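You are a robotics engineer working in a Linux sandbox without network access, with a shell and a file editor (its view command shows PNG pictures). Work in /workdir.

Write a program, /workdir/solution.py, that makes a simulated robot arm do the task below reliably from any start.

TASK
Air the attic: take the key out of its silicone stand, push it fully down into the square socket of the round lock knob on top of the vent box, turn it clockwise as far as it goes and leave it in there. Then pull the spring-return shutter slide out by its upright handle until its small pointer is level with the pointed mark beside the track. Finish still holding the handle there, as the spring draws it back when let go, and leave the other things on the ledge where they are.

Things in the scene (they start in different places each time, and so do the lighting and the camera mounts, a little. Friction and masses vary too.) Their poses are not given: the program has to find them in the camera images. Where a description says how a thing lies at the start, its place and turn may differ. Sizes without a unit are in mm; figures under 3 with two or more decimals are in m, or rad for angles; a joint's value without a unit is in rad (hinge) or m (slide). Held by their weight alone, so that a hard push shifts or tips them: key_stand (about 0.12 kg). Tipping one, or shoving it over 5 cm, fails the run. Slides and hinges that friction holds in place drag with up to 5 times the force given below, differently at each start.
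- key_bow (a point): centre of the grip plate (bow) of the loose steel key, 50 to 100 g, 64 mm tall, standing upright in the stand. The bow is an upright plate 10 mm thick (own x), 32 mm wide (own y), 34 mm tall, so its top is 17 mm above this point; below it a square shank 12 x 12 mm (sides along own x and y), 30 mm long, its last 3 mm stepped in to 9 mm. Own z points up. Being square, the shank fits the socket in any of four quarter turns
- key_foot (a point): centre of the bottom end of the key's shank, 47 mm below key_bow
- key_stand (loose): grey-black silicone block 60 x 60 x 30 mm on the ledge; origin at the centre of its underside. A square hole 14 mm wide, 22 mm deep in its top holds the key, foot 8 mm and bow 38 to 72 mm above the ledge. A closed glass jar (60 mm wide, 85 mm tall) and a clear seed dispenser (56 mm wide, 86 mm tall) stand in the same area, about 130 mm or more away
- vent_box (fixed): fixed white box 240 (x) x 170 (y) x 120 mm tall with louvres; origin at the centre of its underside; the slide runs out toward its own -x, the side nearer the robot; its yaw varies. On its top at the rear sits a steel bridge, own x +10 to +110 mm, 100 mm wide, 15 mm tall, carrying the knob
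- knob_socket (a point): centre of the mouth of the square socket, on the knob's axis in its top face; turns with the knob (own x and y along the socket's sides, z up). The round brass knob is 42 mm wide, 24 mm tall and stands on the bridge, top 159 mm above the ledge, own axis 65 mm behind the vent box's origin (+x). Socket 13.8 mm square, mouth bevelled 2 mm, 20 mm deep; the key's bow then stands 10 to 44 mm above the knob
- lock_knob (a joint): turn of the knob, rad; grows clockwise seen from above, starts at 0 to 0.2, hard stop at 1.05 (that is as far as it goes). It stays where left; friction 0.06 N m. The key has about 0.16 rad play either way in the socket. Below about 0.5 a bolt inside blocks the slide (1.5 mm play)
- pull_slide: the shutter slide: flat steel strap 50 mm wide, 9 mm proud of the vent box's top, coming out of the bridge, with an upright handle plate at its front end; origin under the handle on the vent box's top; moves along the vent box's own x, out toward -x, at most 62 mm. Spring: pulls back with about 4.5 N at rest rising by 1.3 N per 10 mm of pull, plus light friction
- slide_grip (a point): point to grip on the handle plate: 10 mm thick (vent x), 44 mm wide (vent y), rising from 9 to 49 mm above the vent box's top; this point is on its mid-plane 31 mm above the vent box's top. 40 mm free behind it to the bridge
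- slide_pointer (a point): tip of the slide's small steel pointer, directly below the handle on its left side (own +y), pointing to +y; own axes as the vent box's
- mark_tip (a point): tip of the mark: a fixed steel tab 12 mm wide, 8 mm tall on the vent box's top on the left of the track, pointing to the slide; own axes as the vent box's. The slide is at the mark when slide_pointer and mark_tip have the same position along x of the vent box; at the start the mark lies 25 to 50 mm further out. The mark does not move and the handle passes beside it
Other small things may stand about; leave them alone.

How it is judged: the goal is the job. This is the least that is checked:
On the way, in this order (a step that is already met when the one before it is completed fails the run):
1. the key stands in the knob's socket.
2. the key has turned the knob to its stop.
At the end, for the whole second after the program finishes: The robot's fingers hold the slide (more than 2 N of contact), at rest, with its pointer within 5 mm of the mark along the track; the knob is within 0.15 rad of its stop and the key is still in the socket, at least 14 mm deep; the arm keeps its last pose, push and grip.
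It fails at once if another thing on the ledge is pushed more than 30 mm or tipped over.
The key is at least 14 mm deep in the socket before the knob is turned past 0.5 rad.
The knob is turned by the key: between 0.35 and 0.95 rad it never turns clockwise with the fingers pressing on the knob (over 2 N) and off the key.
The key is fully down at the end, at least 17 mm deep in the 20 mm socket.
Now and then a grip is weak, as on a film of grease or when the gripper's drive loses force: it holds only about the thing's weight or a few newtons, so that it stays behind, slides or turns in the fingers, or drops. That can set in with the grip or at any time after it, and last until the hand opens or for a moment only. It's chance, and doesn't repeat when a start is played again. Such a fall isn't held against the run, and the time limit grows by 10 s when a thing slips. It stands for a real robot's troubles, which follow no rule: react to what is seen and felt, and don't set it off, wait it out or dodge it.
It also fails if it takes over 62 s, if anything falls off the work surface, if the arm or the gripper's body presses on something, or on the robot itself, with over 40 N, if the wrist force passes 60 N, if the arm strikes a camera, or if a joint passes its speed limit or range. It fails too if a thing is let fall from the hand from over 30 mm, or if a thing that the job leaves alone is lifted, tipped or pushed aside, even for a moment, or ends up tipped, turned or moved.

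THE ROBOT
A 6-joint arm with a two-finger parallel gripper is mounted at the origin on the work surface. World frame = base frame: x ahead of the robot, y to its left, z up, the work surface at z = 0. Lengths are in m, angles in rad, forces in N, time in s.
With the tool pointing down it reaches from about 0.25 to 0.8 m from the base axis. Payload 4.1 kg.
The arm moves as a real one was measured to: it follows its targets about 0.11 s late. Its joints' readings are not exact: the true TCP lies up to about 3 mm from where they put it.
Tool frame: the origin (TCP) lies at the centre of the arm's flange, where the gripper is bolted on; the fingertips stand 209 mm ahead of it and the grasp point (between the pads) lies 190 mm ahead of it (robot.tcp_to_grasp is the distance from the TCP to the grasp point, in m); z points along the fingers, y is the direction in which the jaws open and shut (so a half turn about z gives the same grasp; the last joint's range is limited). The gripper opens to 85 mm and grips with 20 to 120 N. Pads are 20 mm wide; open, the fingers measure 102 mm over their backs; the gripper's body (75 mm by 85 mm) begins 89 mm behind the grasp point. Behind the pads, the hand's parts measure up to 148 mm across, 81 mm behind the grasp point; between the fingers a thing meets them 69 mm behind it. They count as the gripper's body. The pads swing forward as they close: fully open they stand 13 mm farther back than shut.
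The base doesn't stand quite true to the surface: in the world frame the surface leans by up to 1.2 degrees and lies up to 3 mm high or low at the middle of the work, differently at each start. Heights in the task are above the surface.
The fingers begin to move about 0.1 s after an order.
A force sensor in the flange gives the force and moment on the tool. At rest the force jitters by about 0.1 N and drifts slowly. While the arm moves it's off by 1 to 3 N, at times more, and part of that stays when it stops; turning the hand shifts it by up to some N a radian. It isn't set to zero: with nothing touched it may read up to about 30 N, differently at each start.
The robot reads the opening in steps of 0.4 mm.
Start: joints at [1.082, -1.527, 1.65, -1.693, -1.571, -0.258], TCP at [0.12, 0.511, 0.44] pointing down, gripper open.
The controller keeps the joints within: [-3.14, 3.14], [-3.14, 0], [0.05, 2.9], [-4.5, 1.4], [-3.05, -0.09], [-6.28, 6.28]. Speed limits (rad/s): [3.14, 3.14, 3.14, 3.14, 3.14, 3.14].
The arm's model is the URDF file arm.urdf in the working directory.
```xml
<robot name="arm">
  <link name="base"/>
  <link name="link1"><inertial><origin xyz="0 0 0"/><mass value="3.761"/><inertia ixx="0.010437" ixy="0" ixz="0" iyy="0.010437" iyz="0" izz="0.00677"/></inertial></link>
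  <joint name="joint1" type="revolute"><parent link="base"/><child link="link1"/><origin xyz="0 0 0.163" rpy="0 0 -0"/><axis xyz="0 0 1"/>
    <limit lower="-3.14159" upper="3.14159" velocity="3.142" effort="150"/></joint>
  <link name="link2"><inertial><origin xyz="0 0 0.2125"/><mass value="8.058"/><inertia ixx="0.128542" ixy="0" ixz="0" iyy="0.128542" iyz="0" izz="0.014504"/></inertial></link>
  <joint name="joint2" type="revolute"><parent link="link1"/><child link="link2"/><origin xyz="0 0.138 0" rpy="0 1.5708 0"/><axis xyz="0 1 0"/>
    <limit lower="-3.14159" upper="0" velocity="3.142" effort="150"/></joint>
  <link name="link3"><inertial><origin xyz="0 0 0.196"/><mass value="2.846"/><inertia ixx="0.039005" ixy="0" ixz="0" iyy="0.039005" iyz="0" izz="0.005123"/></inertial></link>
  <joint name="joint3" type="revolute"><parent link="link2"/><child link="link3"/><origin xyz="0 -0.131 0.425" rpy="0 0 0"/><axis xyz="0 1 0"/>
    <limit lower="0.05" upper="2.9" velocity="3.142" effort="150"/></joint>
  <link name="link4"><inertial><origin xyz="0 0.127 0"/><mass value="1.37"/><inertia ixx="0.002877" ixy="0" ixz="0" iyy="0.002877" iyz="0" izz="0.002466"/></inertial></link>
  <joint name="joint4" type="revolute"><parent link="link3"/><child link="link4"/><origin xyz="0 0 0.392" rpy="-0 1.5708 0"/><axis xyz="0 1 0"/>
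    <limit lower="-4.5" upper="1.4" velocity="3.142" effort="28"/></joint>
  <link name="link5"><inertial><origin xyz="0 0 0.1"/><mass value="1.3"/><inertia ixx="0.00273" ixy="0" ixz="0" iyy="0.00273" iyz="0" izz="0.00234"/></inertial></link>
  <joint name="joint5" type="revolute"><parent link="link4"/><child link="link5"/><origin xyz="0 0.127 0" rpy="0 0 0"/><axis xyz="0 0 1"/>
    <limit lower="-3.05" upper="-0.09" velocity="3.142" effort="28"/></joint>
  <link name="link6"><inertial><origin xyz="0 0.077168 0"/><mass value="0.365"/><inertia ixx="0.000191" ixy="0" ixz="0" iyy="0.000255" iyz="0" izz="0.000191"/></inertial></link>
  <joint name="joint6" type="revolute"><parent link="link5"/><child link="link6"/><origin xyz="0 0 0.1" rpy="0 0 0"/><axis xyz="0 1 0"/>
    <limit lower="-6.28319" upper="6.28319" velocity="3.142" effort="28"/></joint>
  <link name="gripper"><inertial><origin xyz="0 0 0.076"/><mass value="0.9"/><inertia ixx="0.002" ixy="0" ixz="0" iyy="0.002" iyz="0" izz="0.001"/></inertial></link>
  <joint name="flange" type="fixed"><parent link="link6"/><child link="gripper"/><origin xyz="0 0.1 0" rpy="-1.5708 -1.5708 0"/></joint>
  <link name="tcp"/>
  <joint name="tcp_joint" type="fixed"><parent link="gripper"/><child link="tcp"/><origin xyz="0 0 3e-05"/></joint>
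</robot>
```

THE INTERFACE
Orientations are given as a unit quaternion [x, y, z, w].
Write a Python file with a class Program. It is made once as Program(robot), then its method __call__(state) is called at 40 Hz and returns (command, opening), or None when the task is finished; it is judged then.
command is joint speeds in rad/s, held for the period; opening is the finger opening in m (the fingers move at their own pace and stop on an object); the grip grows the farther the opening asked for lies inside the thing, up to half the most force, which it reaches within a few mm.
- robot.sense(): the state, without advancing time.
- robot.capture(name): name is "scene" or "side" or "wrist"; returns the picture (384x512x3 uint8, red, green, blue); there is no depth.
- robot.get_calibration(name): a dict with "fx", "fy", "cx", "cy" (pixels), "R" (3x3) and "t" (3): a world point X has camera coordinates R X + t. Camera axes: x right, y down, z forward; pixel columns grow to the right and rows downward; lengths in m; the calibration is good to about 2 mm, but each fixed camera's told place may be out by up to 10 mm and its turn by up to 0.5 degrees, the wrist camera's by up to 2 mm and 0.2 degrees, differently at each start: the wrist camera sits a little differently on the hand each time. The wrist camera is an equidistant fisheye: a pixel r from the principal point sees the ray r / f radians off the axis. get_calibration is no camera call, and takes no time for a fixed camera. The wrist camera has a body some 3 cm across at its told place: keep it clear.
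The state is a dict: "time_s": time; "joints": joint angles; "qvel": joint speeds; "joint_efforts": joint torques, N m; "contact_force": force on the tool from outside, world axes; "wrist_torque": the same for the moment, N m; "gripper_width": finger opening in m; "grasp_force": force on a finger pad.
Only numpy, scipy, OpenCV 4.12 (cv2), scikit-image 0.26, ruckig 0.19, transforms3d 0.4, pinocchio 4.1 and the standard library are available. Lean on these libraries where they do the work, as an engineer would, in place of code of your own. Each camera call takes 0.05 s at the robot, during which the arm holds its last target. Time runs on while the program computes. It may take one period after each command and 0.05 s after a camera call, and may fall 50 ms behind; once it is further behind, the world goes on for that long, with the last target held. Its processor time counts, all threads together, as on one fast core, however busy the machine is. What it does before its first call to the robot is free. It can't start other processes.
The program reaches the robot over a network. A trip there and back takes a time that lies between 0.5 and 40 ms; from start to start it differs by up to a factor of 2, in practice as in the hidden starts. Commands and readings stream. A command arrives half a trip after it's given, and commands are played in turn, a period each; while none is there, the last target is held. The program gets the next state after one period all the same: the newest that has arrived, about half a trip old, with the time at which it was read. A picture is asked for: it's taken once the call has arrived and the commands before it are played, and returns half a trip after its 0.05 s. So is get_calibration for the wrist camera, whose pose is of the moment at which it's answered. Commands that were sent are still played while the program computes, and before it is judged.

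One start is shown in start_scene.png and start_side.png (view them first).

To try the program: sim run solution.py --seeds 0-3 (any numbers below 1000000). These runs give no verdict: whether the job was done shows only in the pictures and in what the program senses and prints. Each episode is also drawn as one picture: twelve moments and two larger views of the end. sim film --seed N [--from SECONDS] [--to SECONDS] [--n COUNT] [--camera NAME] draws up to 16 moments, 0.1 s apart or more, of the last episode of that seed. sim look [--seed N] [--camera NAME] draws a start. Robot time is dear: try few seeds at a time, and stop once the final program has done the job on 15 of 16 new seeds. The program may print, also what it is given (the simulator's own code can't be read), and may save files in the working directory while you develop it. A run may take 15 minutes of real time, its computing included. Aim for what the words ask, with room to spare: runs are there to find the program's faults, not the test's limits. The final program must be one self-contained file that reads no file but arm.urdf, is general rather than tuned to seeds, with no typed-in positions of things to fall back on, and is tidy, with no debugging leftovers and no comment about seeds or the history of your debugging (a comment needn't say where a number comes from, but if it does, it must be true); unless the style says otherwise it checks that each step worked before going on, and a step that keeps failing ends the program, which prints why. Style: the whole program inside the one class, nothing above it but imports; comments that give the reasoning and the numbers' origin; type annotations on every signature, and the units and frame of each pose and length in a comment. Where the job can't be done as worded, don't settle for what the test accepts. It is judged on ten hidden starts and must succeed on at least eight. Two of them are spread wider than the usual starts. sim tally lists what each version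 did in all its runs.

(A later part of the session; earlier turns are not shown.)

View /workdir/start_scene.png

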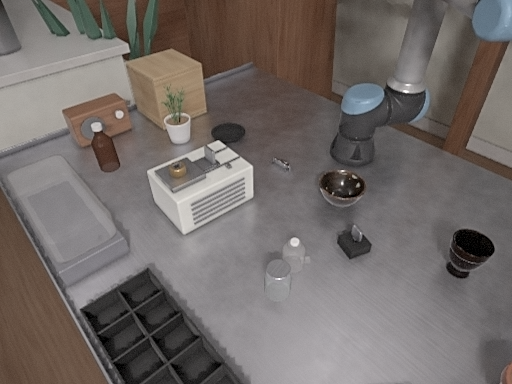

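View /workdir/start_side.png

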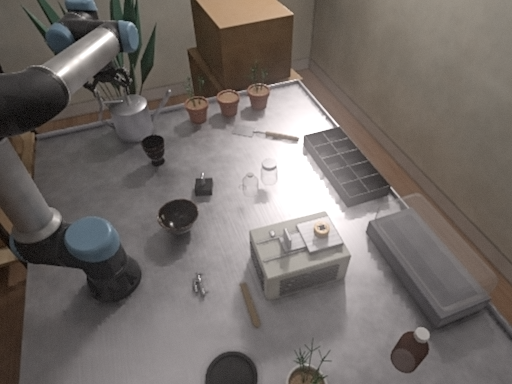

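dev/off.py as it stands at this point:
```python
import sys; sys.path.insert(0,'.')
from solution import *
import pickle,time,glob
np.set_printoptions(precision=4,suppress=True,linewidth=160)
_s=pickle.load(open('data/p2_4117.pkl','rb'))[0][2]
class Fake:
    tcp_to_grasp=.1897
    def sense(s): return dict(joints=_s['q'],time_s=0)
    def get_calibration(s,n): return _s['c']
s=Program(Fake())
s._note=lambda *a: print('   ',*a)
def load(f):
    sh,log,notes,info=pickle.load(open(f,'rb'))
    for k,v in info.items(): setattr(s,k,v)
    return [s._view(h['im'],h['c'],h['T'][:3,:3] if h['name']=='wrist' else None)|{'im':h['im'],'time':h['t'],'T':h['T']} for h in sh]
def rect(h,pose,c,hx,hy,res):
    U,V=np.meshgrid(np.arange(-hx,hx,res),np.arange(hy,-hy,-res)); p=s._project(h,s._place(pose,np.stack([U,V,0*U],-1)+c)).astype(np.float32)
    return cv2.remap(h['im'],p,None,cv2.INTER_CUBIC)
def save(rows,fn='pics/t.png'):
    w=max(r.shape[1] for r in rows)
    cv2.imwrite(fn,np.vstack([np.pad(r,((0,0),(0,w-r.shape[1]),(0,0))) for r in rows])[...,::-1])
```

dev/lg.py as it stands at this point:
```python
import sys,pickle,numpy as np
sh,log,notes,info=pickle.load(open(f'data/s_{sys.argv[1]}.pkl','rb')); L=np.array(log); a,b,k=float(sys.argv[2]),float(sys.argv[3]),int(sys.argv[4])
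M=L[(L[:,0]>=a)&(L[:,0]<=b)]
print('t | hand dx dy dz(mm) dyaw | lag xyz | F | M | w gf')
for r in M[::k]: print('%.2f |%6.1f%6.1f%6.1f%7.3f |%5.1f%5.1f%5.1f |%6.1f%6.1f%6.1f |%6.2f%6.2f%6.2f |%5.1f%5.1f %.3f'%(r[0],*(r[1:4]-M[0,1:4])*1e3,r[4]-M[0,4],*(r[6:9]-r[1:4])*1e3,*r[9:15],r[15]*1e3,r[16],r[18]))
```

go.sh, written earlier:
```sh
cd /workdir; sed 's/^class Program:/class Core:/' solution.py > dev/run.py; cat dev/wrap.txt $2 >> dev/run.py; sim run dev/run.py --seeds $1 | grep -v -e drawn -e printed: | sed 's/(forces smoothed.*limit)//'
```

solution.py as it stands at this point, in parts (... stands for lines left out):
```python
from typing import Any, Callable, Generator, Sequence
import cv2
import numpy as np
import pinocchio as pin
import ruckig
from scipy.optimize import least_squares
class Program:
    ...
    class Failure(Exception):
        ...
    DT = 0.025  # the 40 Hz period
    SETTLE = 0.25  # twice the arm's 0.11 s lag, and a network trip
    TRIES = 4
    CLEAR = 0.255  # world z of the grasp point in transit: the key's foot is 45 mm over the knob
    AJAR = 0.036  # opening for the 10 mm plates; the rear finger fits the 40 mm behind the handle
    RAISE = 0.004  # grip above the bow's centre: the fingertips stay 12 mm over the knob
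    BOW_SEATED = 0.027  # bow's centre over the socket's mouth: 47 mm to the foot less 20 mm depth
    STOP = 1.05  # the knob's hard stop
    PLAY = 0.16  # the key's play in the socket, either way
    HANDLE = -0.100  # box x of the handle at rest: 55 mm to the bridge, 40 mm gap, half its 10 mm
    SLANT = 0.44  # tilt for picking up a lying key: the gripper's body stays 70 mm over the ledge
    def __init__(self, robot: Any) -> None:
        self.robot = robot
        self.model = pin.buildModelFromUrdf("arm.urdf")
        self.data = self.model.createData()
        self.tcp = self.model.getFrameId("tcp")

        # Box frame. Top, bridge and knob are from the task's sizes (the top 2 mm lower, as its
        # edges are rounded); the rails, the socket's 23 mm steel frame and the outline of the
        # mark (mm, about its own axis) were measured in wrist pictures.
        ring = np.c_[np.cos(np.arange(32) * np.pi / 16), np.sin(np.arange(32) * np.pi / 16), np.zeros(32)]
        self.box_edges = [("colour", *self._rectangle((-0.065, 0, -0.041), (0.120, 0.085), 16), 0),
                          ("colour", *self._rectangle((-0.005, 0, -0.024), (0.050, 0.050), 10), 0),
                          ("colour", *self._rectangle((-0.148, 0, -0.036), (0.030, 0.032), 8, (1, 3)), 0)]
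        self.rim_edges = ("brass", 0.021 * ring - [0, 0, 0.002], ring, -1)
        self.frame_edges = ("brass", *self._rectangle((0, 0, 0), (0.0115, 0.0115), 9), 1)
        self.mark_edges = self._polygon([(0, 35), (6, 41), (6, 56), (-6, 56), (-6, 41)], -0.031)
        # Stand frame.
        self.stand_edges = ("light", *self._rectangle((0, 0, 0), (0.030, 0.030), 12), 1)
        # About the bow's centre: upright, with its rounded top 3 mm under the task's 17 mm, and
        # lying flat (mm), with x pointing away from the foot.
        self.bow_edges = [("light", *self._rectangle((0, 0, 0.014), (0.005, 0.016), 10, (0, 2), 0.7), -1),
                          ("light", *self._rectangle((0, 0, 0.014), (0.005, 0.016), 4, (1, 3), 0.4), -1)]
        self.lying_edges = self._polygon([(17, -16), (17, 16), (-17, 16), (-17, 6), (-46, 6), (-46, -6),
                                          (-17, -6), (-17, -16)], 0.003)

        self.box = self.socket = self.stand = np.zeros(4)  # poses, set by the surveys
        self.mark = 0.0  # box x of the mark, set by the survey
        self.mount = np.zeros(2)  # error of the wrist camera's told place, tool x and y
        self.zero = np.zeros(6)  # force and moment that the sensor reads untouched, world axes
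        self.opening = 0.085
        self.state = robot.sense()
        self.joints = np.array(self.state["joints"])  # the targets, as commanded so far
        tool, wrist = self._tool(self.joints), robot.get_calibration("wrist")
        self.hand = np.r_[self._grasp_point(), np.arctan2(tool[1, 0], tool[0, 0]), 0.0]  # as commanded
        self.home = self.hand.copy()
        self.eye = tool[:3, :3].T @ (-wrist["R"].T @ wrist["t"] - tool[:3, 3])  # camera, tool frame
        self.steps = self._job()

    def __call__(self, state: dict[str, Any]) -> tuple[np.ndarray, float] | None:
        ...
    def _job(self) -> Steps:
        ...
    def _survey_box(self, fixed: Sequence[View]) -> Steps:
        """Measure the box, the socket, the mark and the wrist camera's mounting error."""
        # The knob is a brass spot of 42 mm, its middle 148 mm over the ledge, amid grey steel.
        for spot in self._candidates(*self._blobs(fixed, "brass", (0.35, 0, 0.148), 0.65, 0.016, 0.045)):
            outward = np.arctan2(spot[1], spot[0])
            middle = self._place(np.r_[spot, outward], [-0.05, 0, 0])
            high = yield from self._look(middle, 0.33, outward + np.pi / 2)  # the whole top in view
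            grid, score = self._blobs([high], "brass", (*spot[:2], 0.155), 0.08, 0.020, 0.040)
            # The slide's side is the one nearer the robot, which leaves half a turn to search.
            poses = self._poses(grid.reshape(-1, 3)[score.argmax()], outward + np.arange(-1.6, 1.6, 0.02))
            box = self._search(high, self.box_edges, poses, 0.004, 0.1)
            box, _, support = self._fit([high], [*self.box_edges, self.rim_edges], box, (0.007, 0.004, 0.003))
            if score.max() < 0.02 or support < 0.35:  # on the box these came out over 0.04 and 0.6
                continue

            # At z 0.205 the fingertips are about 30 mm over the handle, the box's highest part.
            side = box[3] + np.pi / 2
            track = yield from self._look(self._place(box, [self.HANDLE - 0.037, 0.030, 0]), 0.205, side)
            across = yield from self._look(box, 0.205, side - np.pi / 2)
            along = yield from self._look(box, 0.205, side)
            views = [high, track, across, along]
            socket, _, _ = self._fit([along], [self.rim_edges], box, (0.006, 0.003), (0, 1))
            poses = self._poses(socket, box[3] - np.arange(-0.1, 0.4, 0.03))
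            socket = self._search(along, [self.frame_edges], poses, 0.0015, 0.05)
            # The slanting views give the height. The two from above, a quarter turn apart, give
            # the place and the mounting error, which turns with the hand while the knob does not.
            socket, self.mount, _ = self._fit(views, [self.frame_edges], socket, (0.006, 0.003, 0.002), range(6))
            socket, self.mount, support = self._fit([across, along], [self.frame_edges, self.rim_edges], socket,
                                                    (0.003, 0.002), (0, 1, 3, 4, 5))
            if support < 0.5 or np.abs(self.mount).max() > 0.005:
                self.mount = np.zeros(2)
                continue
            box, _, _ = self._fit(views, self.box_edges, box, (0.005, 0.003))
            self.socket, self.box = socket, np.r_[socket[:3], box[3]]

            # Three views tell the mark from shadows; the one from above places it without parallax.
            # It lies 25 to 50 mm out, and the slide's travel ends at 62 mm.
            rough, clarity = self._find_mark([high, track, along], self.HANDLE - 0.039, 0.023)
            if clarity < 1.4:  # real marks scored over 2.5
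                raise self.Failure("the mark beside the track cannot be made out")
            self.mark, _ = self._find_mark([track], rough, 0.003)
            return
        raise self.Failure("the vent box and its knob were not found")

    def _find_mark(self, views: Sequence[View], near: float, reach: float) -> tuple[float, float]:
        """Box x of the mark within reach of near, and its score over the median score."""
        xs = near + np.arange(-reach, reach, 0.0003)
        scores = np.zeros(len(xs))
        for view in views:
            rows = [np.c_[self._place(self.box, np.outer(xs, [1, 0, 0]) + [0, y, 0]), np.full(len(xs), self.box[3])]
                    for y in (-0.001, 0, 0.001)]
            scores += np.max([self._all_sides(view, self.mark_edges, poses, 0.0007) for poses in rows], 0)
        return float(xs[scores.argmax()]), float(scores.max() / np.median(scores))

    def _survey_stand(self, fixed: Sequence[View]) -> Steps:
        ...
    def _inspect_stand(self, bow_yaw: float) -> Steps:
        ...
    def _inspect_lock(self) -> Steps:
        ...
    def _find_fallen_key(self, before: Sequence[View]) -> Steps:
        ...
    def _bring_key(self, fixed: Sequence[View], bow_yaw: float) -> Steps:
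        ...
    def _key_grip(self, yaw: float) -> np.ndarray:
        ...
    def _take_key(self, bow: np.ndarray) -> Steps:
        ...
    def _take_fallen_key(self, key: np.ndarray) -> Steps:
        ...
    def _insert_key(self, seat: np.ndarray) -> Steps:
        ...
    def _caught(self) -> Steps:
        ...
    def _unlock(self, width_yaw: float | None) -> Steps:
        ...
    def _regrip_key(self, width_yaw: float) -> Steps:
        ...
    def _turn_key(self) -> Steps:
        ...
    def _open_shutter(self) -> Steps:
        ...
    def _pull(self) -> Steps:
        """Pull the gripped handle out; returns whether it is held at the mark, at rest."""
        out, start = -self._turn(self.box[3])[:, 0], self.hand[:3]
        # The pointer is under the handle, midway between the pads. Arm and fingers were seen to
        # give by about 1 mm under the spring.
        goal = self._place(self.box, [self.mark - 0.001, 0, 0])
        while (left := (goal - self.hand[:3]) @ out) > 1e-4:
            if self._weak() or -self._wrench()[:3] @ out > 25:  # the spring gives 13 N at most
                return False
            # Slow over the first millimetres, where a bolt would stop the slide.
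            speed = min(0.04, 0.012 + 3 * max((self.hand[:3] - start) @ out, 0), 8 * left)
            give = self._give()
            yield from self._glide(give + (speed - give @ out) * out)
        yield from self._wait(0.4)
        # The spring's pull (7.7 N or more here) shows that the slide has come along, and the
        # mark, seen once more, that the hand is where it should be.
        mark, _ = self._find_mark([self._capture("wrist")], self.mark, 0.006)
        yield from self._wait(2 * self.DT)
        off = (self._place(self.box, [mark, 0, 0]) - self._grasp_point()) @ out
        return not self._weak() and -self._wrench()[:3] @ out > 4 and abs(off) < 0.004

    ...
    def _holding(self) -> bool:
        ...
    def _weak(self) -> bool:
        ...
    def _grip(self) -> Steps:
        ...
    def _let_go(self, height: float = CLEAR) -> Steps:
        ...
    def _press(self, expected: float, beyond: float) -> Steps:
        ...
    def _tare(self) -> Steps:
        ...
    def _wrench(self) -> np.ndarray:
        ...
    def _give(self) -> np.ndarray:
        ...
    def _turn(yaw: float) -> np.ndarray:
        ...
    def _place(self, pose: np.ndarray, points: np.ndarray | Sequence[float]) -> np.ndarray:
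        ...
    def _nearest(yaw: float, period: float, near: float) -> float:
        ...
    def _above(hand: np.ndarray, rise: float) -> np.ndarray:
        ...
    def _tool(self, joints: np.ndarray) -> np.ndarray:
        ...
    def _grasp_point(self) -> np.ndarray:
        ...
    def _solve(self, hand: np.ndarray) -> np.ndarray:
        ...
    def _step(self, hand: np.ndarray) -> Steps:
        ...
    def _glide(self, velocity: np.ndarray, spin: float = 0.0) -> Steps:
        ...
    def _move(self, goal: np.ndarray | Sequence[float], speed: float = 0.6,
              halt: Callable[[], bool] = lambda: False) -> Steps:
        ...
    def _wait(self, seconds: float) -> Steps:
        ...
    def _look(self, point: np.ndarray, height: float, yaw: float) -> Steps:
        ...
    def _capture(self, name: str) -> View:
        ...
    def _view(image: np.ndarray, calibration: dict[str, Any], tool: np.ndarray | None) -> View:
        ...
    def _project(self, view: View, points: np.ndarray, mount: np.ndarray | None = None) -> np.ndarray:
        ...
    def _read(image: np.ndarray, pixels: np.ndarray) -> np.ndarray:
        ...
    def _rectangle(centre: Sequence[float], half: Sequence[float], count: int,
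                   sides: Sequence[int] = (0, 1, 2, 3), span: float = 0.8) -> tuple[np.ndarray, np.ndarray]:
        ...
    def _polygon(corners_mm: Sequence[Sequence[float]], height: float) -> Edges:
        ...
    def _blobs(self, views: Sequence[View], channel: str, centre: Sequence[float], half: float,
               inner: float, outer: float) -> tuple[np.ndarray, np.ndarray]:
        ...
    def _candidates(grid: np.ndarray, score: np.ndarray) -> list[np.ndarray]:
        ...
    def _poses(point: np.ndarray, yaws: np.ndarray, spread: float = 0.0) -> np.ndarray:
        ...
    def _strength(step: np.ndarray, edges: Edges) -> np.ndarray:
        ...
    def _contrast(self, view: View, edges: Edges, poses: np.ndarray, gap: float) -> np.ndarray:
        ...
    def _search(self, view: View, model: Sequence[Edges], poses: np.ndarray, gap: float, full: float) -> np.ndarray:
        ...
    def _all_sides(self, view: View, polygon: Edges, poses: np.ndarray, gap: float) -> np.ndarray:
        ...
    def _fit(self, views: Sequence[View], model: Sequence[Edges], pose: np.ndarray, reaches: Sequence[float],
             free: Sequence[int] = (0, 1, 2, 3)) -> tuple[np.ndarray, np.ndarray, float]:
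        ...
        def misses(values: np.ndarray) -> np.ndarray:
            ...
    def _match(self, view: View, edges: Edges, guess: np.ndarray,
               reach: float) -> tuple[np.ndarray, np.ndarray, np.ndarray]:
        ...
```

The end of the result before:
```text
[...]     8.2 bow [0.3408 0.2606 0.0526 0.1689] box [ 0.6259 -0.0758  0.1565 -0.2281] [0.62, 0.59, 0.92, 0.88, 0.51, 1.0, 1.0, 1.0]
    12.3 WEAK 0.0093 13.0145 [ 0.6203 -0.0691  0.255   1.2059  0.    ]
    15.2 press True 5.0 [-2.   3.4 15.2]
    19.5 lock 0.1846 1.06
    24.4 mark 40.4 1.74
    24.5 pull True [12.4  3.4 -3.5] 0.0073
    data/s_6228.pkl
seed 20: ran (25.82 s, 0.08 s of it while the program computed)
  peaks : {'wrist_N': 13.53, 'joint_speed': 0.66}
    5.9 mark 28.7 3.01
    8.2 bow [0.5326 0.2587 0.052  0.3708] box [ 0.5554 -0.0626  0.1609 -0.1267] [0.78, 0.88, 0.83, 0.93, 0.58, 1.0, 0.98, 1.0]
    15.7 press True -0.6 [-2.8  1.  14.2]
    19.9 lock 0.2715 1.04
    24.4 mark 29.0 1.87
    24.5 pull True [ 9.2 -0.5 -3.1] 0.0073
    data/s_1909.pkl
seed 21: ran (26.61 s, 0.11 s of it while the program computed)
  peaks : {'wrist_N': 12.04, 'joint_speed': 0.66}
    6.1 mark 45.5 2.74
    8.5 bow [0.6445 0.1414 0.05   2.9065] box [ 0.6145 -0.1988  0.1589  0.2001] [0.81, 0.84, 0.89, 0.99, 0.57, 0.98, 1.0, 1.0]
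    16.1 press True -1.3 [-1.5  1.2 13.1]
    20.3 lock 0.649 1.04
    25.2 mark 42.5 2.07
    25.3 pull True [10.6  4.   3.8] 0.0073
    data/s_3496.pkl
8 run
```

```bash
cd /workdir; cat > dev/ends.py <<'E'
from off import *
import os
fs=[f'data/s_{k}.pkl' for k in sys.argv[1:]] or sorted(glob.glob('data/s_*'),key=os.path.getmtime)[-8:]
T=[]
for f in fs:
    V=load(f); r=[]
    for h in (V[3],V[-1]):
        im=rect(h,s.box,[s.mark,.038,-.031],.02,.025,.0002)
        for d in (-.006,.006): x=int((d+.02)/.0002); cv2.line(im,(x,0),(x,25),(255,0,0))
        r.append(im)
    im=rect(V[-2],s.box,[0,0,0],.025,.025,.0002)[:,25:225]; r.append(im)
    t=np.hstack(r); cv2.putText(t,f[-8:-4],(3,245),0,.6,(0,255,0),2); T.append(t)
while len(T)%3: T.append(T[0]*0)
save([np.hstack(T[i:i+3]) for i in range(0,len(T),3)])
E
python3 dev/ends.py; python3 dev/lg.py 7455 10.5 11.4 1;  python3 dev/lg.py 6228 12.1 12.7 1
```

View /workdir/pics/t.png

```text
t | hand dx dy dz(mm) dyaw | lag xyz | F | M | w gf
10.50 |   0.0   0.0   0.0  0.000 |  0.0  0.0 -2.2 |  -7.7 -12.2   2.9 | -0.06  0.32  0.25 |  6.9 61.1 0.000
10.53 |   0.0   0.0   1.8  0.000 | -0.1  0.0 -3.8 |  -7.1 -11.9   0.5 | -0.02  0.05  0.25 |  6.9 60.8 0.000
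10.55 |   0.0   0.0   3.8  0.000 | -0.1 -0.0 -5.4 |  -7.1 -11.6  -0.3 | -0.03  0.03  0.25 |  6.9 60.8 0.000
10.57 |   0.0   0.0   5.8  0.000 | -0.2 -0.0 -6.6 |  -7.5 -12.2  -0.1 | -0.05  0.05  0.25 |  6.9 60.8 0.000
10.60 |   0.0   0.0   7.8  0.000 | -0.2 -0.0 -7.5 |  -7.1 -12.0  -0.4 | -0.02  0.02  0.24 |  6.9 60.8 0.000
10.62 |   0.0   0.0   9.8  0.000 | -0.2 -0.0 -8.1 |  -7.8 -11.9  -0.6 | -0.02  0.03  0.22 |  6.9 60.8 0.000
10.65 |   0.0   0.0  11.8  0.000 | -0.2 -0.0 -8.4 |  -8.3 -11.9  -0.3 | -0.02  0.03  0.22 |  6.9 60.8 0.000
10.68 |   0.0   0.0  13.8  0.000 | -0.1 -0.0 -8.6 |  -7.2 -12.1   0.3 | -0.02  0.04  0.25 |  6.9 60.8 0.000
10.70 |   0.0   0.0  15.8  0.000 | -0.1 -0.0 -8.7 |  -6.4 -12.2  -0.0 | -0.01  0.02  0.25 |  6.9 60.8 0.000
10.72 |   0.0   0.0  17.8  0.000 | -0.1 -0.0 -8.8 |  -7.1 -12.7  -0.2 | -0.02  0.02  0.24 |  6.9 60.8 0.000
10.75 |   0.0   0.0  19.8  0.000 | -0.1 -0.0 -8.8 |  -6.6 -12.4  -0.5 | -0.02  0.03  0.26 |  7.7 53.1 0.000
10.78 |   0.0   0.0  21.8  0.000 | -0.0  0.0 -8.8 |  -7.1 -12.5  -0.2 | -0.03  0.01  0.24 |  9.3 12.6 0.000
10.80 |   0.0   0.0  23.2  0.000 | -0.0 -0.0 -8.3 |  -6.9 -12.0   0.0 | -0.02  0.04  0.24 |  9.7  8.5 0.000
10.82 |   0.0   0.0  24.2  0.000 | -0.0 -0.0 -7.3 |  -6.7 -12.2   0.5 | -0.01  0.03  0.26 | 10.0  3.2 0.000
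10.85 |   0.0   0.0  24.6  0.000 |  0.0 -0.0 -5.8 |  -7.3 -12.0   1.7 | -0.06  0.06  0.25 | 10.0  3.0 0.000
10.88 |   0.0   0.0  24.7  0.000 |  0.1 -0.0 -4.1 |  -6.6 -12.7   1.8 | -0.05  0.06  0.27 |  6.2 63.6 0.000
10.90 |   0.0   0.0  24.9  0.000 |  0.1  0.0 -3.0 |  -6.7 -12.4   1.3 | -0.03  0.03  0.22 |  6.2 66.4 0.000
10.93 |   0.0   0.0  25.7  0.000 |  0.1  0.0 -2.7 |  -6.8 -12.1   0.3 | -0.04  0.03  0.24 |  6.2 66.4 0.000
10.95 |   0.0   0.0  27.1  0.000 |  0.1  0.0 -3.4 |  -7.0 -12.7   0.3 | -0.04  0.03  0.26 |  6.2 66.4 0.000
10.97 |   0.0   0.0  29.5  0.000 |  0.1  0.0 -5.2 |  -7.3 -12.9  -1.2 |  0.00  0.02  0.26 |  6.2 66.4 0.000
11.00 |   0.0   0.0  33.0  0.000 | -0.0  0.0 -7.9 |  -7.2 -13.4  -1.6 | -0.01  0.03  0.27 |  6.2 66.4 0.000
11.03 |   0.0   0.0  37.6  0.000 | -0.1 -0.0-11.5 |  -6.4 -12.4  -1.7 | -0.02  0.04  0.26 |  6.2 66.4 0.000
11.05 |   0.0   0.0  43.3  0.000 | -0.2 -0.0-15.6 |  -6.4 -12.9  -2.1 | -0.03  0.02  0.27 |  6.2 66.4 0.000
11.07 |   0.0   0.0  50.2  0.000 | -0.3 -0.0-20.0 |  -6.6 -13.1  -1.7 | -0.03  0.05  0.27 |  6.2 66.3 0.000
11.10 |   0.0   0.0  58.2  0.000 | -0.4 -0.0-24.7 |  -6.3 -13.1  -2.4 | -0.02  0.06  0.26 |  6.2 66.3 0.000
11.12 |   0.0   0.0  67.3  0.000 | -0.4 -0.0-29.5 |  -7.5 -11.6  -2.4 | -0.01  0.06  0.24 |  6.2 66.3 0.000
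11.15 |   0.0   0.0  77.3  0.000 | -0.4 -0.0-34.1 |  -7.4 -13.1  -3.1 | -0.00  0.03  0.26 |  6.2 66.3 0.000
11.18 |   0.0   0.0  87.9  0.000 | -0.4 -0.0-38.4 |  -7.2 -13.3  -1.1 | -0.02  0.06  0.26 |  6.2 66.3 0.000
11.20 |   0.0   0.0  99.0  0.000 | -0.3 -0.0-42.0 |  -6.3 -11.8  -0.2 | -0.04  0.08  0.23 |  6.2 66.3 0.000
11.22 |   0.0   0.0 110.3  0.000 | -0.2 -0.0-44.8 |  -7.6 -12.0  -1.1 | -0.03  0.03  0.27 |  6.2 66.3 0.000
11.25 |   0.0   0.0 121.6  0.000 | -0.0 -0.0-46.7 |  -7.5 -12.3  -0.0 | -0.02  0.05  0.26 |  6.2 66.4 0.000
11.28 |   0.0   0.0 132.6  0.000 |  0.1 -0.0-47.7 |  -6.4 -12.2  -0.0 | -0.01  0.03  0.26 |  6.2 66.4 0.000
11.30 |   0.0   0.0 143.1  0.000 |  0.3 -0.0-47.7 |  -7.0 -13.0   0.8 | -0.03  0.02  0.26 |  6.2 66.4 0.000
11.32 |   0.0   0.0 152.8  0.000 |  0.5 -0.0-46.7 |  -7.9 -12.4   0.4 | -0.01  0.03  0.24 |  6.2 66.4 0.000
11.35 |   0.0   0.0 161.6  0.000 |  0.6  0.0-44.6 |  -8.1 -13.5   1.0 | -0.02  0.01  0.26 |  6.2 66.4 0.000
11.38 |   0.0   0.0 169.3  0.000 |  0.8  0.0-41.6 |  -8.5 -13.9   2.1 | -0.03  0.01  0.24 |  6.2 66.4 0.000
11.40 |   0.0   0.0 175.9  0.000 |  0.8  0.0-37.9 |  -8.4 -13.2   3.0 | -0.03  0.04  0.25 |  6.2 66.4 0.000
t | hand dx dy dz(mm) dyaw | lag xyz | F | M | w gf
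12.10 |   0.0   0.0   0.0  0.000 |-53.9 66.9  0.7 |  -7.1 -11.8  14.6 | -0.13  0.09  0.05 |  6.9 60.8 0.000
12.12 |  11.8 -13.9   0.0 -0.022 |-53.0 65.9  0.8 |  -6.6 -12.2  14.7 | -0.17  0.08  0.03 |  6.9 60.8 0.000
12.15 |  22.8 -26.9   0.0 -0.044 |-51.6 64.1  0.8 |  -4.9 -12.9  13.2 | -0.17  0.05  0.07 |  6.9 60.8 0.000
12.18 |  33.0 -38.9   0.0 -0.063 |-49.4 61.4  0.9 |  -5.2 -16.3  11.2 | -0.21 -0.00  0.08 |  6.9 60.8 0.000
12.20 |  42.2 -49.8   0.0 -0.081 |-46.6 57.9  0.8 |  -4.7 -17.6  13.0 | -0.28 -0.04  0.07 |  6.9 60.8 0.000
12.22 |  50.4 -59.5   0.0 -0.096 |-43.3 53.8  0.8 |  -4.4 -16.7  13.4 | -0.35 -0.09  0.07 |  6.9 60.8 0.000
12.25 |  57.7 -68.1   0.0 -0.110 |-39.8 49.3  0.7 |  -2.9 -16.9  10.9 | -0.36 -0.13  0.06 |  6.9 60.8 0.000
12.28 |  64.1 -75.6   0.0 -0.122 |-36.0 44.5  0.6 |  -3.7 -15.8  10.5 | -0.42 -0.16  0.06 |  6.9 60.8 0.000
12.30 |  69.5 -82.0   0.0 -0.133 |-32.2 39.6  0.4 |  -4.4 -15.2  13.9 | -0.44 -0.15  0.07 |  6.9 60.8 0.000
12.32 |  73.9 -87.2   0.0 -0.141 |-28.2 34.6  0.3 |  -5.3 -16.1  11.4 | -0.43 -0.16  0.07 |  7.7 53.0 0.000
12.35 |  77.4 -91.3   0.0 -0.148 |-24.2 29.5  0.1 |  -3.2 -15.9  12.0 | -0.44 -0.18  0.10 |  9.3 13.0 0.000
12.38 |  79.9 -94.3   0.0 -0.153 |-20.2 24.5 -0.1 |  -5.1 -14.8  11.7 | -0.46 -0.18  0.08 |  9.3 12.8 0.000
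12.40 |  81.6 -96.2   0.0 -0.156 |-16.2 19.5 -0.2 |  -4.6 -15.8  13.1 | -0.44 -0.17  0.08 |  9.7  7.2 0.000
12.43 |  82.5 -97.4   0.0 -0.158 |-12.4 14.8 -0.3 |  -3.6 -14.8  12.7 | -0.45 -0.16  0.08 |  9.7  7.0 0.000
12.45 |  82.9 -97.9   0.0 -0.158 | -9.1 10.6 -0.5 |  -3.2 -15.7  13.5 | -0.42 -0.15  0.08 |  9.7  6.4 0.000
12.47 |  83.1 -98.0   0.0 -0.159 | -6.3  7.2 -0.6 |  -4.2 -16.1  13.0 | -0.37 -0.12  0.08 |  6.2 66.4 0.000
12.50 |  83.1 -98.0   0.0 -0.159 | -4.2  4.6 -0.7 |  -4.2 -15.5  12.9 | -0.35 -0.08  0.09 |  6.2 66.4 0.000
12.53 |  83.1 -98.0  -0.0 -0.159 | -2.7  2.8 -0.6 |  -4.2 -15.8  14.0 | -0.28 -0.04  0.11 |  6.2 66.4 0.000
12.55 |  83.1 -98.0  -0.3 -0.159 | -1.7  1.6 -0.3 |  -4.3 -13.8  13.5 | -0.22  0.02  0.09 |  6.2 66.4 0.000
12.57 |  83.1 -98.0  -1.1 -0.159 | -1.1  0.9  0.5 |  -5.1 -14.1  13.3 | -0.18  0.05  0.10 |  6.2 66.4 0.000
12.60 |  83.1 -98.0  -2.5 -0.159 | -0.6  0.5  2.0 |  -5.6 -14.2  13.0 | -0.11  0.07  0.09 |  6.2 66.4 0.000
12.62 |  83.1 -98.0  -4.8 -0.159 | -0.4  0.2  4.1 |  -5.5 -13.8  13.4 | -0.11  0.09  0.10 |  6.2 66.4 0.000
12.65 |  83.1 -98.0  -7.9 -0.159 | -0.2  0.1  6.8 |  -5.4 -13.4  13.4 | -0.09  0.13  0.09 |  6.2 66.4 0.000
12.68 |  83.1 -98.0 -11.6 -0.159 | -0.1  0.0  9.6 |  -5.3 -14.1  14.0 | -0.08  0.12  0.09 |  6.2 66.4 0.000
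12.70 |  83.1 -98.0 -15.5 -0.159 |  0.0 -0.0 12.2 |  -5.5 -14.2  15.2 | -0.10  0.12  0.11 |  6.2 66.4 0.000
```

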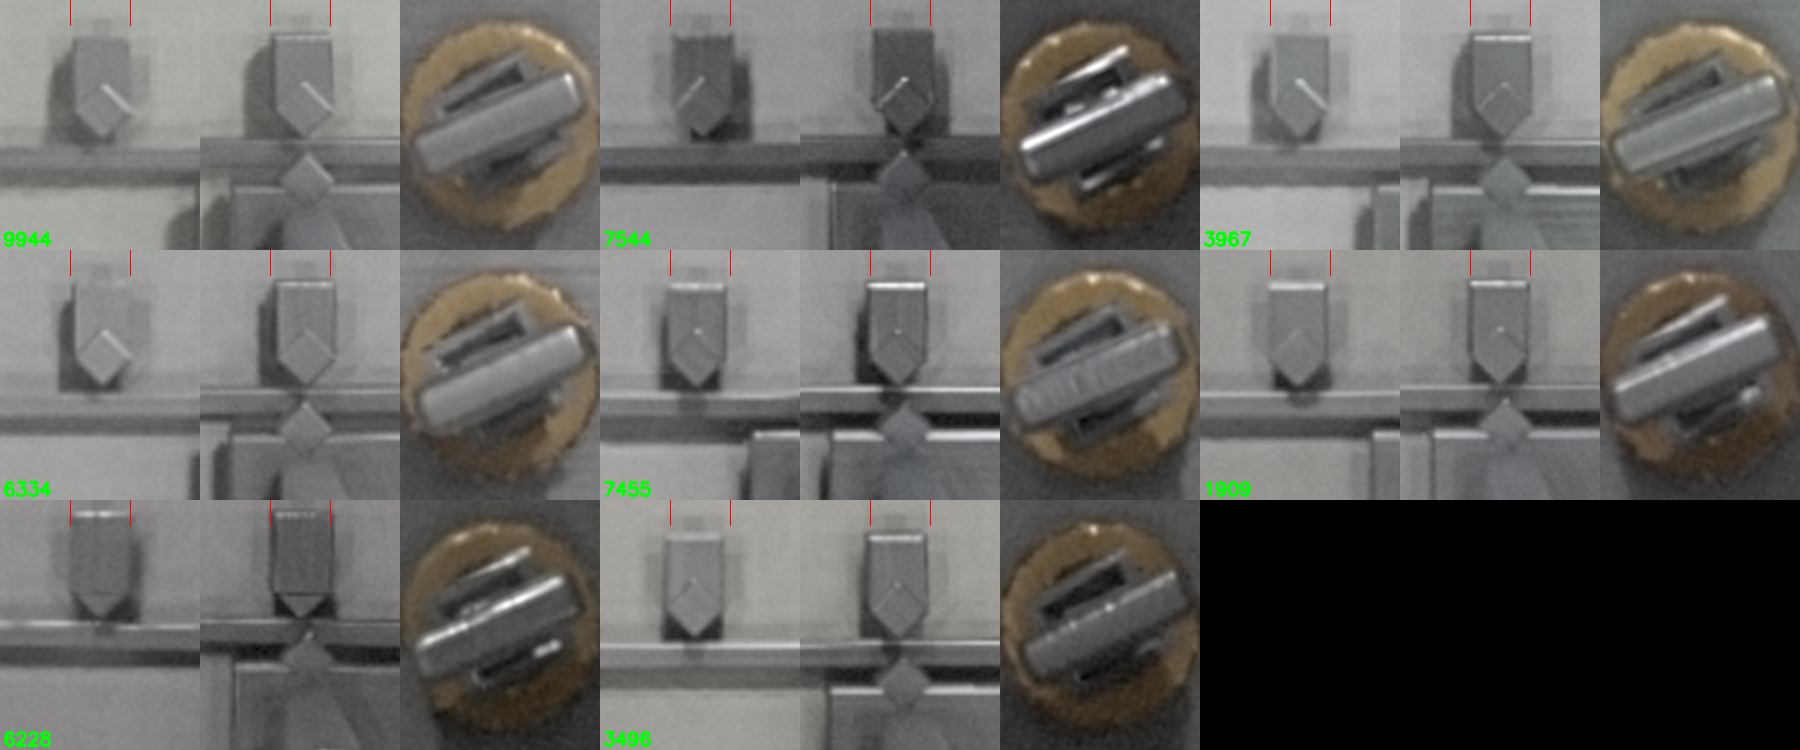

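```bash
cd /workdir; sed -i 's/^s._note.*//' dev/off.py; cat > dev/t7.py <<'E'
from off import *
rails=[('colour',*s._rectangle((-.150,y,-.035),(.032,.003),10,(1,3)),0) for y in (-.029,.029)]
bridge=('colour',*s._rectangle((-.005,0,-.024),(.05,.05),10),0)
rows=[]
for f in sorted(glob.glob('data/[rs]_*')):
    V=load(f); b=s.box.copy()
    o=[]
    for views,model,free in ((V[2:6],s.box_edges,(3,)),([V[3],V[5]],rails+[bridge],(3,)),([V[3]],rails,(1,2,3)),([V[5]],[bridge],(0,1,2,3)),(V[2:6],rails+[bridge,s.box_edges[0]],(2,3))):
        p,_,q=s._fit(views,model,b,(.006,.003,.002),free); o.append('%6.3f(%.2f)'%(p[3]-b[3],q))
    poses=s._poses(b,b[3]+np.arange(-.08,.08,.004))
    sc=sum(np.tanh(s._contrast(v,e,poses,.001)/.1).mean(1) for v in V[2:6] for e in rails+[bridge,s.box_edges[0]])
    print(f,*o,'search %.3f'%(poses[sc.argmax(),3]-b[3]))
    if '6228' in f or '3967' in f: rows.append(np.hstack([rect(v,b,[-.065,0,-.036],.135,.1,.0005) for v in (V[2],V[3],V[5])]))
save(rows)
E
python3 dev/t7.py
```

View /workdir/pics/t.png

```text
data/r_0996.pkl -0.001(0.55)  0.014(0.56) -0.014(0.75)  0.008(0.80)  0.005(0.56) search 0.008
data/r_1223.pkl -0.007(0.70)  0.015(0.65) -0.001(0.72) -0.007(0.97) -0.002(0.68) search 0.000
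data/r_1376.pkl  0.001(0.59)  0.022(0.62)  0.029(0.72)  0.003(0.95)  0.001(0.64) search 0.020
data/r_1830.pkl  0.004(0.61)  0.021(0.68)  0.013(0.60)  0.003(1.00)  0.005(0.57) search 0.020
data/r_1872.pkl -0.010(0.53)  0.016(0.49) -0.004(0.70)  0.007(0.95)  0.006(0.61) search 0.020
data/r_4117.pkl -0.006(0.64)  0.010(0.71)  0.016(0.75)  0.006(1.00)  0.011(0.62) search 0.008
data/r_6349.pkl  0.001(0.54)  0.013(0.66)  0.004(0.75)  0.002(1.00)  0.010(0.61) search 0.008
data/r_7133.pkl -0.001(0.57) -0.002(0.64)  0.006(0.70) -0.006(0.95)  0.002(0.61) search -0.004
data/r_9208.pkl  0.001(0.54)  0.018(0.56) -0.001(0.97) -0.002(0.90)  0.015(0.58) search 0.024
data/r_9944.pkl  0.001(0.55)  0.007(0.50)  0.004(0.62) -0.001(0.97)  0.009(0.63) search 0.012
data/r_9971.pkl -0.004(0.52)  0.017(0.57) -0.009(0.97) -0.003(0.82)  0.009(0.57) search 0.020
data/s_1909.pkl -0.002(0.54)  0.017(0.56)  0.002(0.72)  0.002(0.97)  0.005(0.64) search 0.008
data/s_3496.pkl  0.004(0.49)  0.015(0.55)  0.013(0.72)  0.006(1.00)  0.014(0.60) search 0.016
data/s_3967.pkl  0.001(0.69)  0.011(0.71) -0.039(0.72)  0.001(0.95)  0.007(0.71) search 0.012
data/s_6228.pkl -0.005(0.56) -0.013(0.55) -0.007(0.65) -0.026(0.90) -0.013(0.60) search -0.016
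data/s_6334.pkl -0.001(0.60)  0.008(0.61) -0.004(0.62)  0.008(0.95)  0.001(0.62) search 0.012
data/s_7455.pkl -0.007(0.57)  0.011(0.61)  0.005(0.95)  0.003(0.85)  0.002(0.55) search 0.004
data/s_7544.pkl -0.008(0.55)  0.002(0.57) -0.017(0.72)  0.006(0.78) -0.001(0.57) search 0.004
data/s_9944.pkl  0.000(0.54)  0.006(0.53)  0.004(0.62) -0.001(0.97)  0.008(0.64) search 0.012
```

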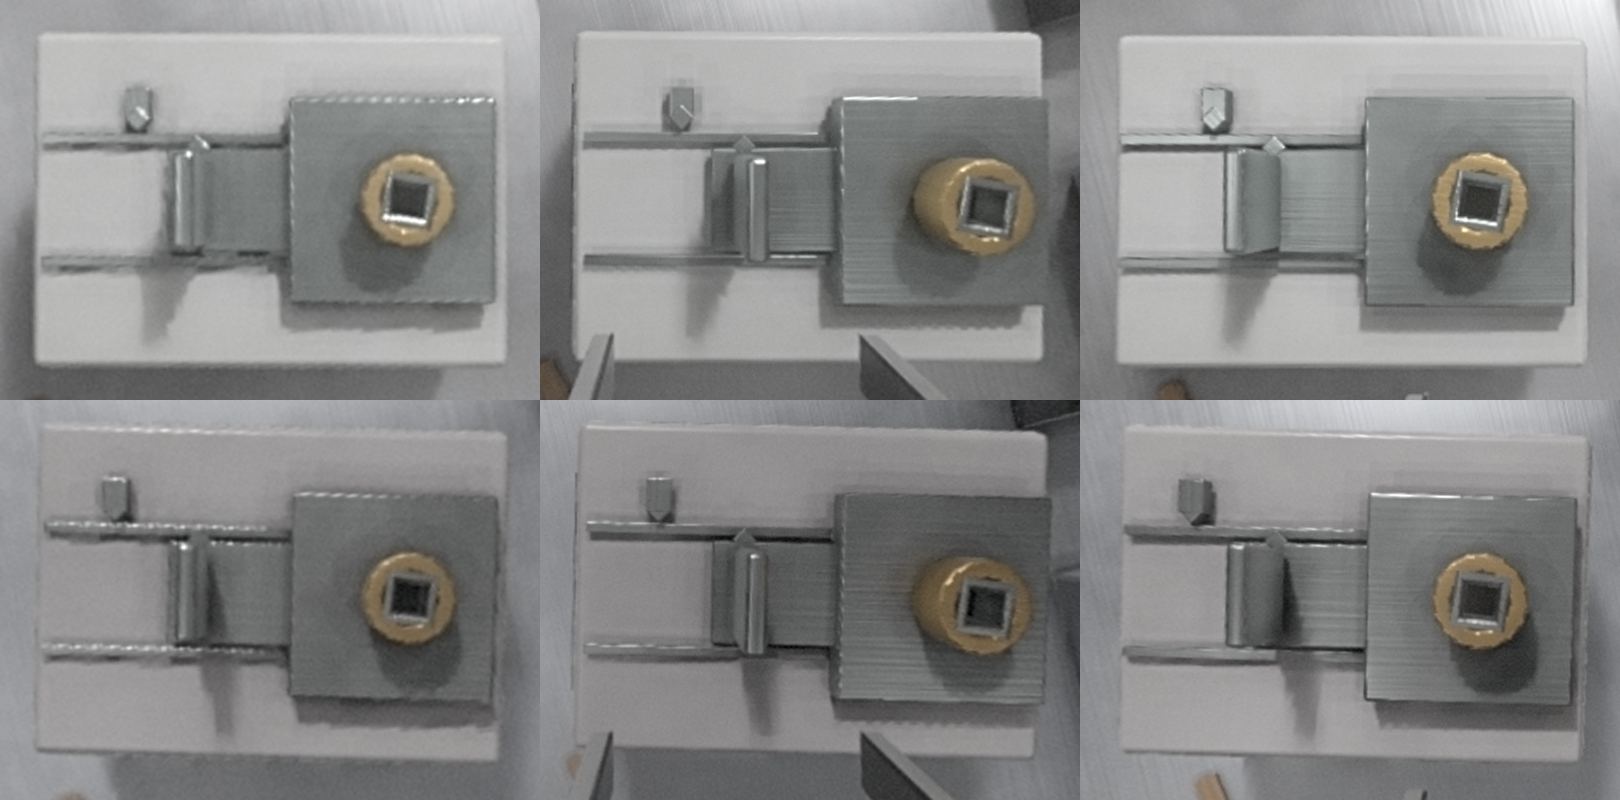

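```bash
cd /workdir; python3 - <<'E'
s=open('solution.py').read()
def rep(a,b):
    global s
    assert s.count(a)==1,(a,s.count(a)); s=s.replace(a,b)
rep('''        self.box_edges = [("colour", *self._rectangle((-0.065, 0, -0.041), (0.120, 0.085), 16), 0),
                          ("colour", *self._rectangle((-0.005, 0, -0.024), (0.050, 0.050), 10), 0),
''','''        self.bridge_edges = ("colour", *self._rectangle((-0.005, 0, -0.024), (0.050, 0.050), 10), 0)
        self.box_edges = [("colour", *self._rectangle((-0.065, 0, -0.041), (0.120, 0.085), 16), 0), self.bridge_edges,
''')
rep('''            box, _, _ = self._fit(views, self.box_edges, box, (0.005, 0.003))
''','''            # The yaw is the bridge's: its edges are sharp, and shadows do not run along them as
            # they do along the rails.
            box, _, _ = self._fit([across, along], [self.bridge_edges], np.r_[socket[:3], box[3]], (0.005, 0.003, 0.002))
''')
rep('''("light", *self._rectangle((0, 0, 0.014), (0.005, 0.016), 10, (0, 2), 0.7), -1)''','''("dark", *self._rectangle((0, 0, 0.014), (0.005, 0.016), 10, (0, 2), 0.7), 1)''')
rep('''("light", *self._rectangle((0, 0, 0.014), (0.005, 0.016), 4, (1, 3), 0.4), -1)''','''("dark", *self._rectangle((0, 0, 0.014), (0.005, 0.016), 4, (1, 3), 0.4), 1)''')
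rep("self._find_mark([track], rough, 0.003)","self._find_mark([track], rough, 0.005)")
rep("for y in (-0.001, 0, 0.001)]","for y in np.linspace(-0.003, 0.003, 7)]")
rep("give by about 1 mm under","give by about 1.5 mm under"); rep("self.mark - 0.001, 0, 0","self.mark - 0.0015, 0, 0")
rep("        views = [high, track, across, along]\n","        views = [high, track, across, along]\n")
open('solution.py','w').write(s)
E
sed -i 's/quiet=a\[2\]==.003/quiet=False/' dev/wrap.txt
cat > dev/t8.py <<'E'
from off import *
def bow(view):
    poses = s._poses(s.stand + [0, 0, 0.025, 0], np.arange(0, np.pi, 0.05), 0.003)
    b = s._search(view, s.bow_edges, poses, 0.002, 0.5); b,_,q=s._fit([view], s.bow_edges, b, (0.003, 0.002), (0, 1, 3))
    return round(q,2), np.median(s._contrast(view, s.bow_edges[0], b[None], 0.002)).round(2), round((b[3]-s.stand[3]+.785)%1.5708-.785,3)
for f in sorted(glob.glob('data/[rs]_*')):
    V=load(f)
    if s.stand is None: continue
    p,_,q=s._fit(V[4:6],[s.bridge_edges],s.box,(.005,.003,.002)); d=p[3]-s.box[3]; s.box[3]=p[3]; m=s.mark
    r=s._find_mark([V[2],V[3],V[5]],-.139,.023); fi=s._find_mark([V[3]],r[0],.005); e=s._find_mark([V[-1]],fi[0],.006)
    print(f,bow(V[7]),'yaw %.3f %.2f dz %.1f'%(d,q,(p[2]-s.box[2])*1e3),'mark %.1f (%.1f) %.1f %.1f'%((r[0]-m)*1e3,r[1],(fi[0]-m)*1e3,(e[0]-m)*1e3))
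for f,st in (('p2_9208',[0.5431,0.4618,0.027,-0.1032]),('p2_4117',[0.5345,0.3216,0.029,-0.0125])):
    h=[h for h in pickle.load(open(f'data/{f}.pkl','rb'))[0] if h['name']=='wrist'][9]; s.stand=np.array(st); s.mount=np.zeros(2)
    print('empty',bow(s._view(h['im'],h['c'],h['T'][:3,:3])))
E
python3 dev/t8.py
cat > dev/drop.txt <<'E'
    dropped=None
    def meddle(s,r):
        if r is None: return r
        t=s.state['time_s']
        if s.dropped is None and s.opening==0 and s.hand[2]>.25:
            frac=np.linalg.norm(s.hand[:2]-s.stand[:2])/np.linalg.norm(s.box[:2]-s.stand[:2])
            if frac>(abs(s.box[0])*1e5%1)*.3+.02: s.dropped=t; print('DROP',frac)
        if s.dropped is not None and t<s.dropped+.25: return r[0],.016
        return r
E
bash dev/go.sh 22-25 dev/drop.txt
```

```text
data/r_0996.pkl (0.89, np.float32(1.29), np.float64(0.018)) yaw 0.007 0.81 dz -7.2 mark -1.7 (2.7) 0.5 1.1
data/r_1223.pkl (0.89, np.float32(1.47), np.float64(0.001)) yaw -0.007 0.97 dz -4.4 mark -2.6 (2.7) -0.4 -0.1
data/r_1376.pkl (1.0, np.float32(0.66), np.float64(0.007)) yaw 0.004 0.96 dz -3.5 mark -1.1 (2.6) -0.1 0.8
data/r_1830.pkl (1.0, np.float32(0.97), np.float64(-0.011)) yaw 0.002 1.00 dz -3.8 mark -2.3 (2.7) 0.2 0.5
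data/r_1872.pkl (0.96, np.float32(0.84), np.float64(-0.007)) yaw 0.003 0.86 dz -7.9 mark -0.5 (3.2) -0.4 -1.0
data/r_6349.pkl (0.79, np.float32(1.04), np.float64(0.043)) yaw 0.002 0.99 dz -5.0 mark -2.9 (3.3) -1.9 -1.0
data/r_7133.pkl (0.89, np.float32(1.59), np.float64(-0.007)) yaw -0.008 0.95 dz -1.9 mark -0.2 (2.9) -0.7 0.8
data/r_9944.pkl (1.0, np.float32(0.63), np.float64(-0.017)) yaw -0.001 0.95 dz -3.0 mark -0.5 (2.8) -0.1 -2.2
data/r_9971.pkl (1.0, np.float32(1.13), np.float64(-0.022)) yaw -0.005 0.97 dz -9.3 mark 0.1 (2.7) -0.1 1.1
data/s_1909.pkl (1.0, np.float32(0.85), np.float64(-0.026)) yaw 0.002 0.95 dz -9.4 mark 0.0 (3.0) 0.1 -0.2
data/s_3496.pkl (1.0, np.float32(1.12), np.float64(0.023)) yaw 0.004 0.96 dz -4.4 mark -2.7 (2.6) -0.2 0.4
data/s_3967.pkl (1.0, np.float32(1.08), np.float64(-0.016)) yaw -0.001 0.95 dz -1.9 mark -0.3 (2.8) -0.2 0.7
data/s_6228.pkl (1.0, np.float32(0.62), np.float64(0.048)) yaw -0.027 0.82 dz -4.5 mark -2.4 (2.9) -1.4 -1.1
data/s_6334.pkl (0.89, np.float32(1.07), np.float64(0.01)) yaw 0.003 1.00 dz -4.4 mark -1.5 (2.7) -2.9 1.6
data/s_7455.pkl (1.0, np.float32(0.93), np.float64(-0.011)) yaw 0.002 0.80 dz -5.0 mark -1.2 (3.2) -0.2 0.1
data/s_7544.pkl (1.0, np.float32(0.86), np.float64(0.062)) yaw 0.004 0.80 dz -5.9 mark 0.0 (3.0) 0.1 0.7
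data/s_9944.pkl (1.0, np.float32(0.61), np.float64(-0.023)) yaw -0.001 0.96 dz -2.7 mark -0.3 (2.8) 0.1 0.7
empty (0.54, np.float32(0.01), np.float64(0.009))
empty (0.75, np.float32(0.05), np.float64(-0.24))
seed 22: stopped at 26.25 s: the arm or the gripper's body pressed on something with over 40 N (gripper body on vent_box_c0) (26.25 s, 0.63 s of it while the program computed)
  peaks : {'wrist_N': 41.23, 'joint_speed': 0.74}
    6.0 mark 38.3 2.41
    6.0 mark 38.2 1.41
    8.3 bow [0.4186 0.1318 0.0493 2.7302] box [ 0.6747 -0.0528  0.1532  0.1065] [0.74, 0.88, 0.83, 0.97, 0.93, 0.94, 1.0, 0.89]
    10.2 WEAK 0.0097 15.5063 [0.4186 0.1318 0.0533 1.1594 0.    ]
    The grip on the key was weak; taking it again.
    12.1 bow [0.4192 0.1315 0.0496 2.741 ] box [ 0.6747 -0.0528  0.1532  0.1065] [0.74, 0.88, 0.83, 0.97, 0.93, 0.94, 1.0, 0.89, 1.0, 0.93]
    DROP 0.036606587920697
    15.6 WEAK 0.012 1.3028 [0.4619 0.1007 0.255  1.2238 0.    ]
    17.5 lock None 0.16
    19.3 bow None box [ 0.6747 -0.0528  0.1532  0.1065] [0.74, 0.88, 0.83, 0.97, 0.93, 0.94, 1.0, 0.89, 1.0, 0.93, 1.0, 0.71]
    The key has fallen; picking it up.
    23.4 fallen [ 0.5298  0.075   0.0004 -0.1584] 0.875
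seed 23: stopped at 62.00 s: out of time (62.0 s, 1.6 s of it while the program computed)
  peaks : {'wrist_N': 18.01, 'joint_speed': 0.76}
    6.1 mark 33.5 2.71
    6.1 mark 33.7 1.17
    8.4 bow [0.5523 0.1469 0.0555 2.8505] box [ 0.6026 -0.1396  0.1643 -0.2249] [0.8, 0.75, 0.85, 0.95, 0.91, 1.0, 1.0, 0.93]
    DROP 0.3137134191923016
    12.1 WEAK 0.0116 0.0 [ 0.5811 -0.0171  0.255   1.2785  0.    ]
    13.9 lock None 0.06
    15.7 bow None box [ 0.6026 -0.1396  0.1643 -0.2249] [0.8, 0.75, 0.85, 0.95, 0.91, 1.0, 1.0, 0.93, 1.0, 0.43]
    The key has fallen; picking it up.
    19.8 fallen [0.6906 0.0155 0.0059 0.8687] 0.75
    24.8 press True -0.8 [-4.4  1.1 13.6]
    31.1 press True 16.8 [-1.5  1.  14.4]
    32.5 caught True
    35.7 lock None 0.04
    37.8 bow None box [ 0.6026 -0.1396  0.1643 -0.2249] [0.8, 0.75, 0.85, 0.95, 0.91, 1.0, 1.0, 0.93, 1.0, 0.43, 0.75, 1.0, 0.68]
    The key has fallen; picking it up.
    42.4 fallen [ 0.728  -0.2659  0.006   2.428 ] 0.9375
    46.8 press True 1.6 [-7.9  5.  12.7]
    54.0 press True 17.6 [-1.6 -0.2 13.4]
    55.4 caught True
    58.5 lock None 0.06
    60.6 bow None box [ 0.6026 -0.1396  0.1643 -0.2249] [0.8, 0.75, 0.85, 0.95, 0.91, 1.0, 1.0, 0.93, 1.0, 0.43, 0.75, 1.0, 0.68, 0.94, 1.0, 0.54]
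    The key has fallen; picking it up.
seed 24: stopped at 36.38 s: the force at the wrist passed 60 N (36.38 s, 1.35 s of it while the program computed)
  peaks : {'wrist_N': 65.93, 'joint_speed': 0.75}
    6.0 mark 29.9 2.77
    6.0 mark 30.1 1.4
    8.5 bow [0.4908 0.3143 0.0557 0.1666] box [ 0.6252 -0.1242  0.1566  0.2542] [0.75, 0.94, 0.88, 0.97, 0.99, 1.0, 1.0, 1.0]
    DROP 0.27269895424758805
    12.3 WEAK 0.012 1.8298 [0.5502 0.1203 0.255  1.7522 0.    ]
    14.2 lock None 0.02
    16.3 bow None box [ 0.6252 -0.1242  0.1566  0.2542] [0.75, 0.94, 0.88, 0.97, 0.99, 1.0, 1.0, 1.0, 1.0, 0.54]
    The key has fallen; picking it up.
    20.3 fallen [ 0.6083 -0.0015  0.0057  2.488 ] 0.6875
    24.0 press True 12.8 [-0.8  0.9 13.4]
    28.0 lock None 0.04
    30.0 bow None box [ 0.6252 -0.1242  0.1566  0.2542] [0.75, 0.94, 0.88, 0.97, 0.99, 1.0, 1.0, 1.0, 1.0, 0.54, 0.69, 1.0, 0.54]
    The key has fallen; picking it up.
    33.7 fallen [0.5079 0.3075 0.0059 1.9708] 0.75
seed 25: ran (44.48 s, 1.48 s of it while the program computed)
  peaks : {'wrist_N': 15.47, 'joint_speed': 0.76}
    6.0 mark 51.8 2.63
    6.0 mark 50.8 1.3
    8.2 bow [0.4166 0.1226 0.053  0.4604] box [ 0.5754 -0.1068  0.156  -0.0682] [0.76, 0.78, 0.89, 0.99, 0.96, 1.0, 1.0, 0.93]
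    DROP 0.28042242612652546
    11.9 WEAK 0.012 0.0 [ 0.5065 -0.0073  0.255   1.6328  0.    ]
    13.6 lock None 0.16
    15.4 bow None box [ 0.5754 -0.1068  0.156  -0.0682] [0.76, 0.78, 0.89, 0.99, 0.96, 1.0, 1.0, 0.93, 1.0, 0.71]
    The key has fallen; picking it up.
    19.4 fallen [0.56   0.1043 0.0032 0.8461] 0.9219
    24.6 press True -3.7 [-3.2  0.7 14.6]
    30.9 press True 19.6 [-0.4  1.  14.5]
    32.3 caught True
    35.5 lock None 0.18
    37.4 bow None box [ 0.5754 -0.1068  0.156  -0.0682] [0.76, 0.78, 0.89, 0.99, 0.96, 1.0, 1.0, 0.93, 1.0, 0.71, 0.92, 1.0, 0.54]
    The key has fallen; picking it up.
    41.8 fallen [ 0.7338 -0.1265  0.0035  0.0655] 0.9062
    Gave up at 43.2 s: the next pose is out of the arm's reach.
    data/s_7742.pkl
4 run
```

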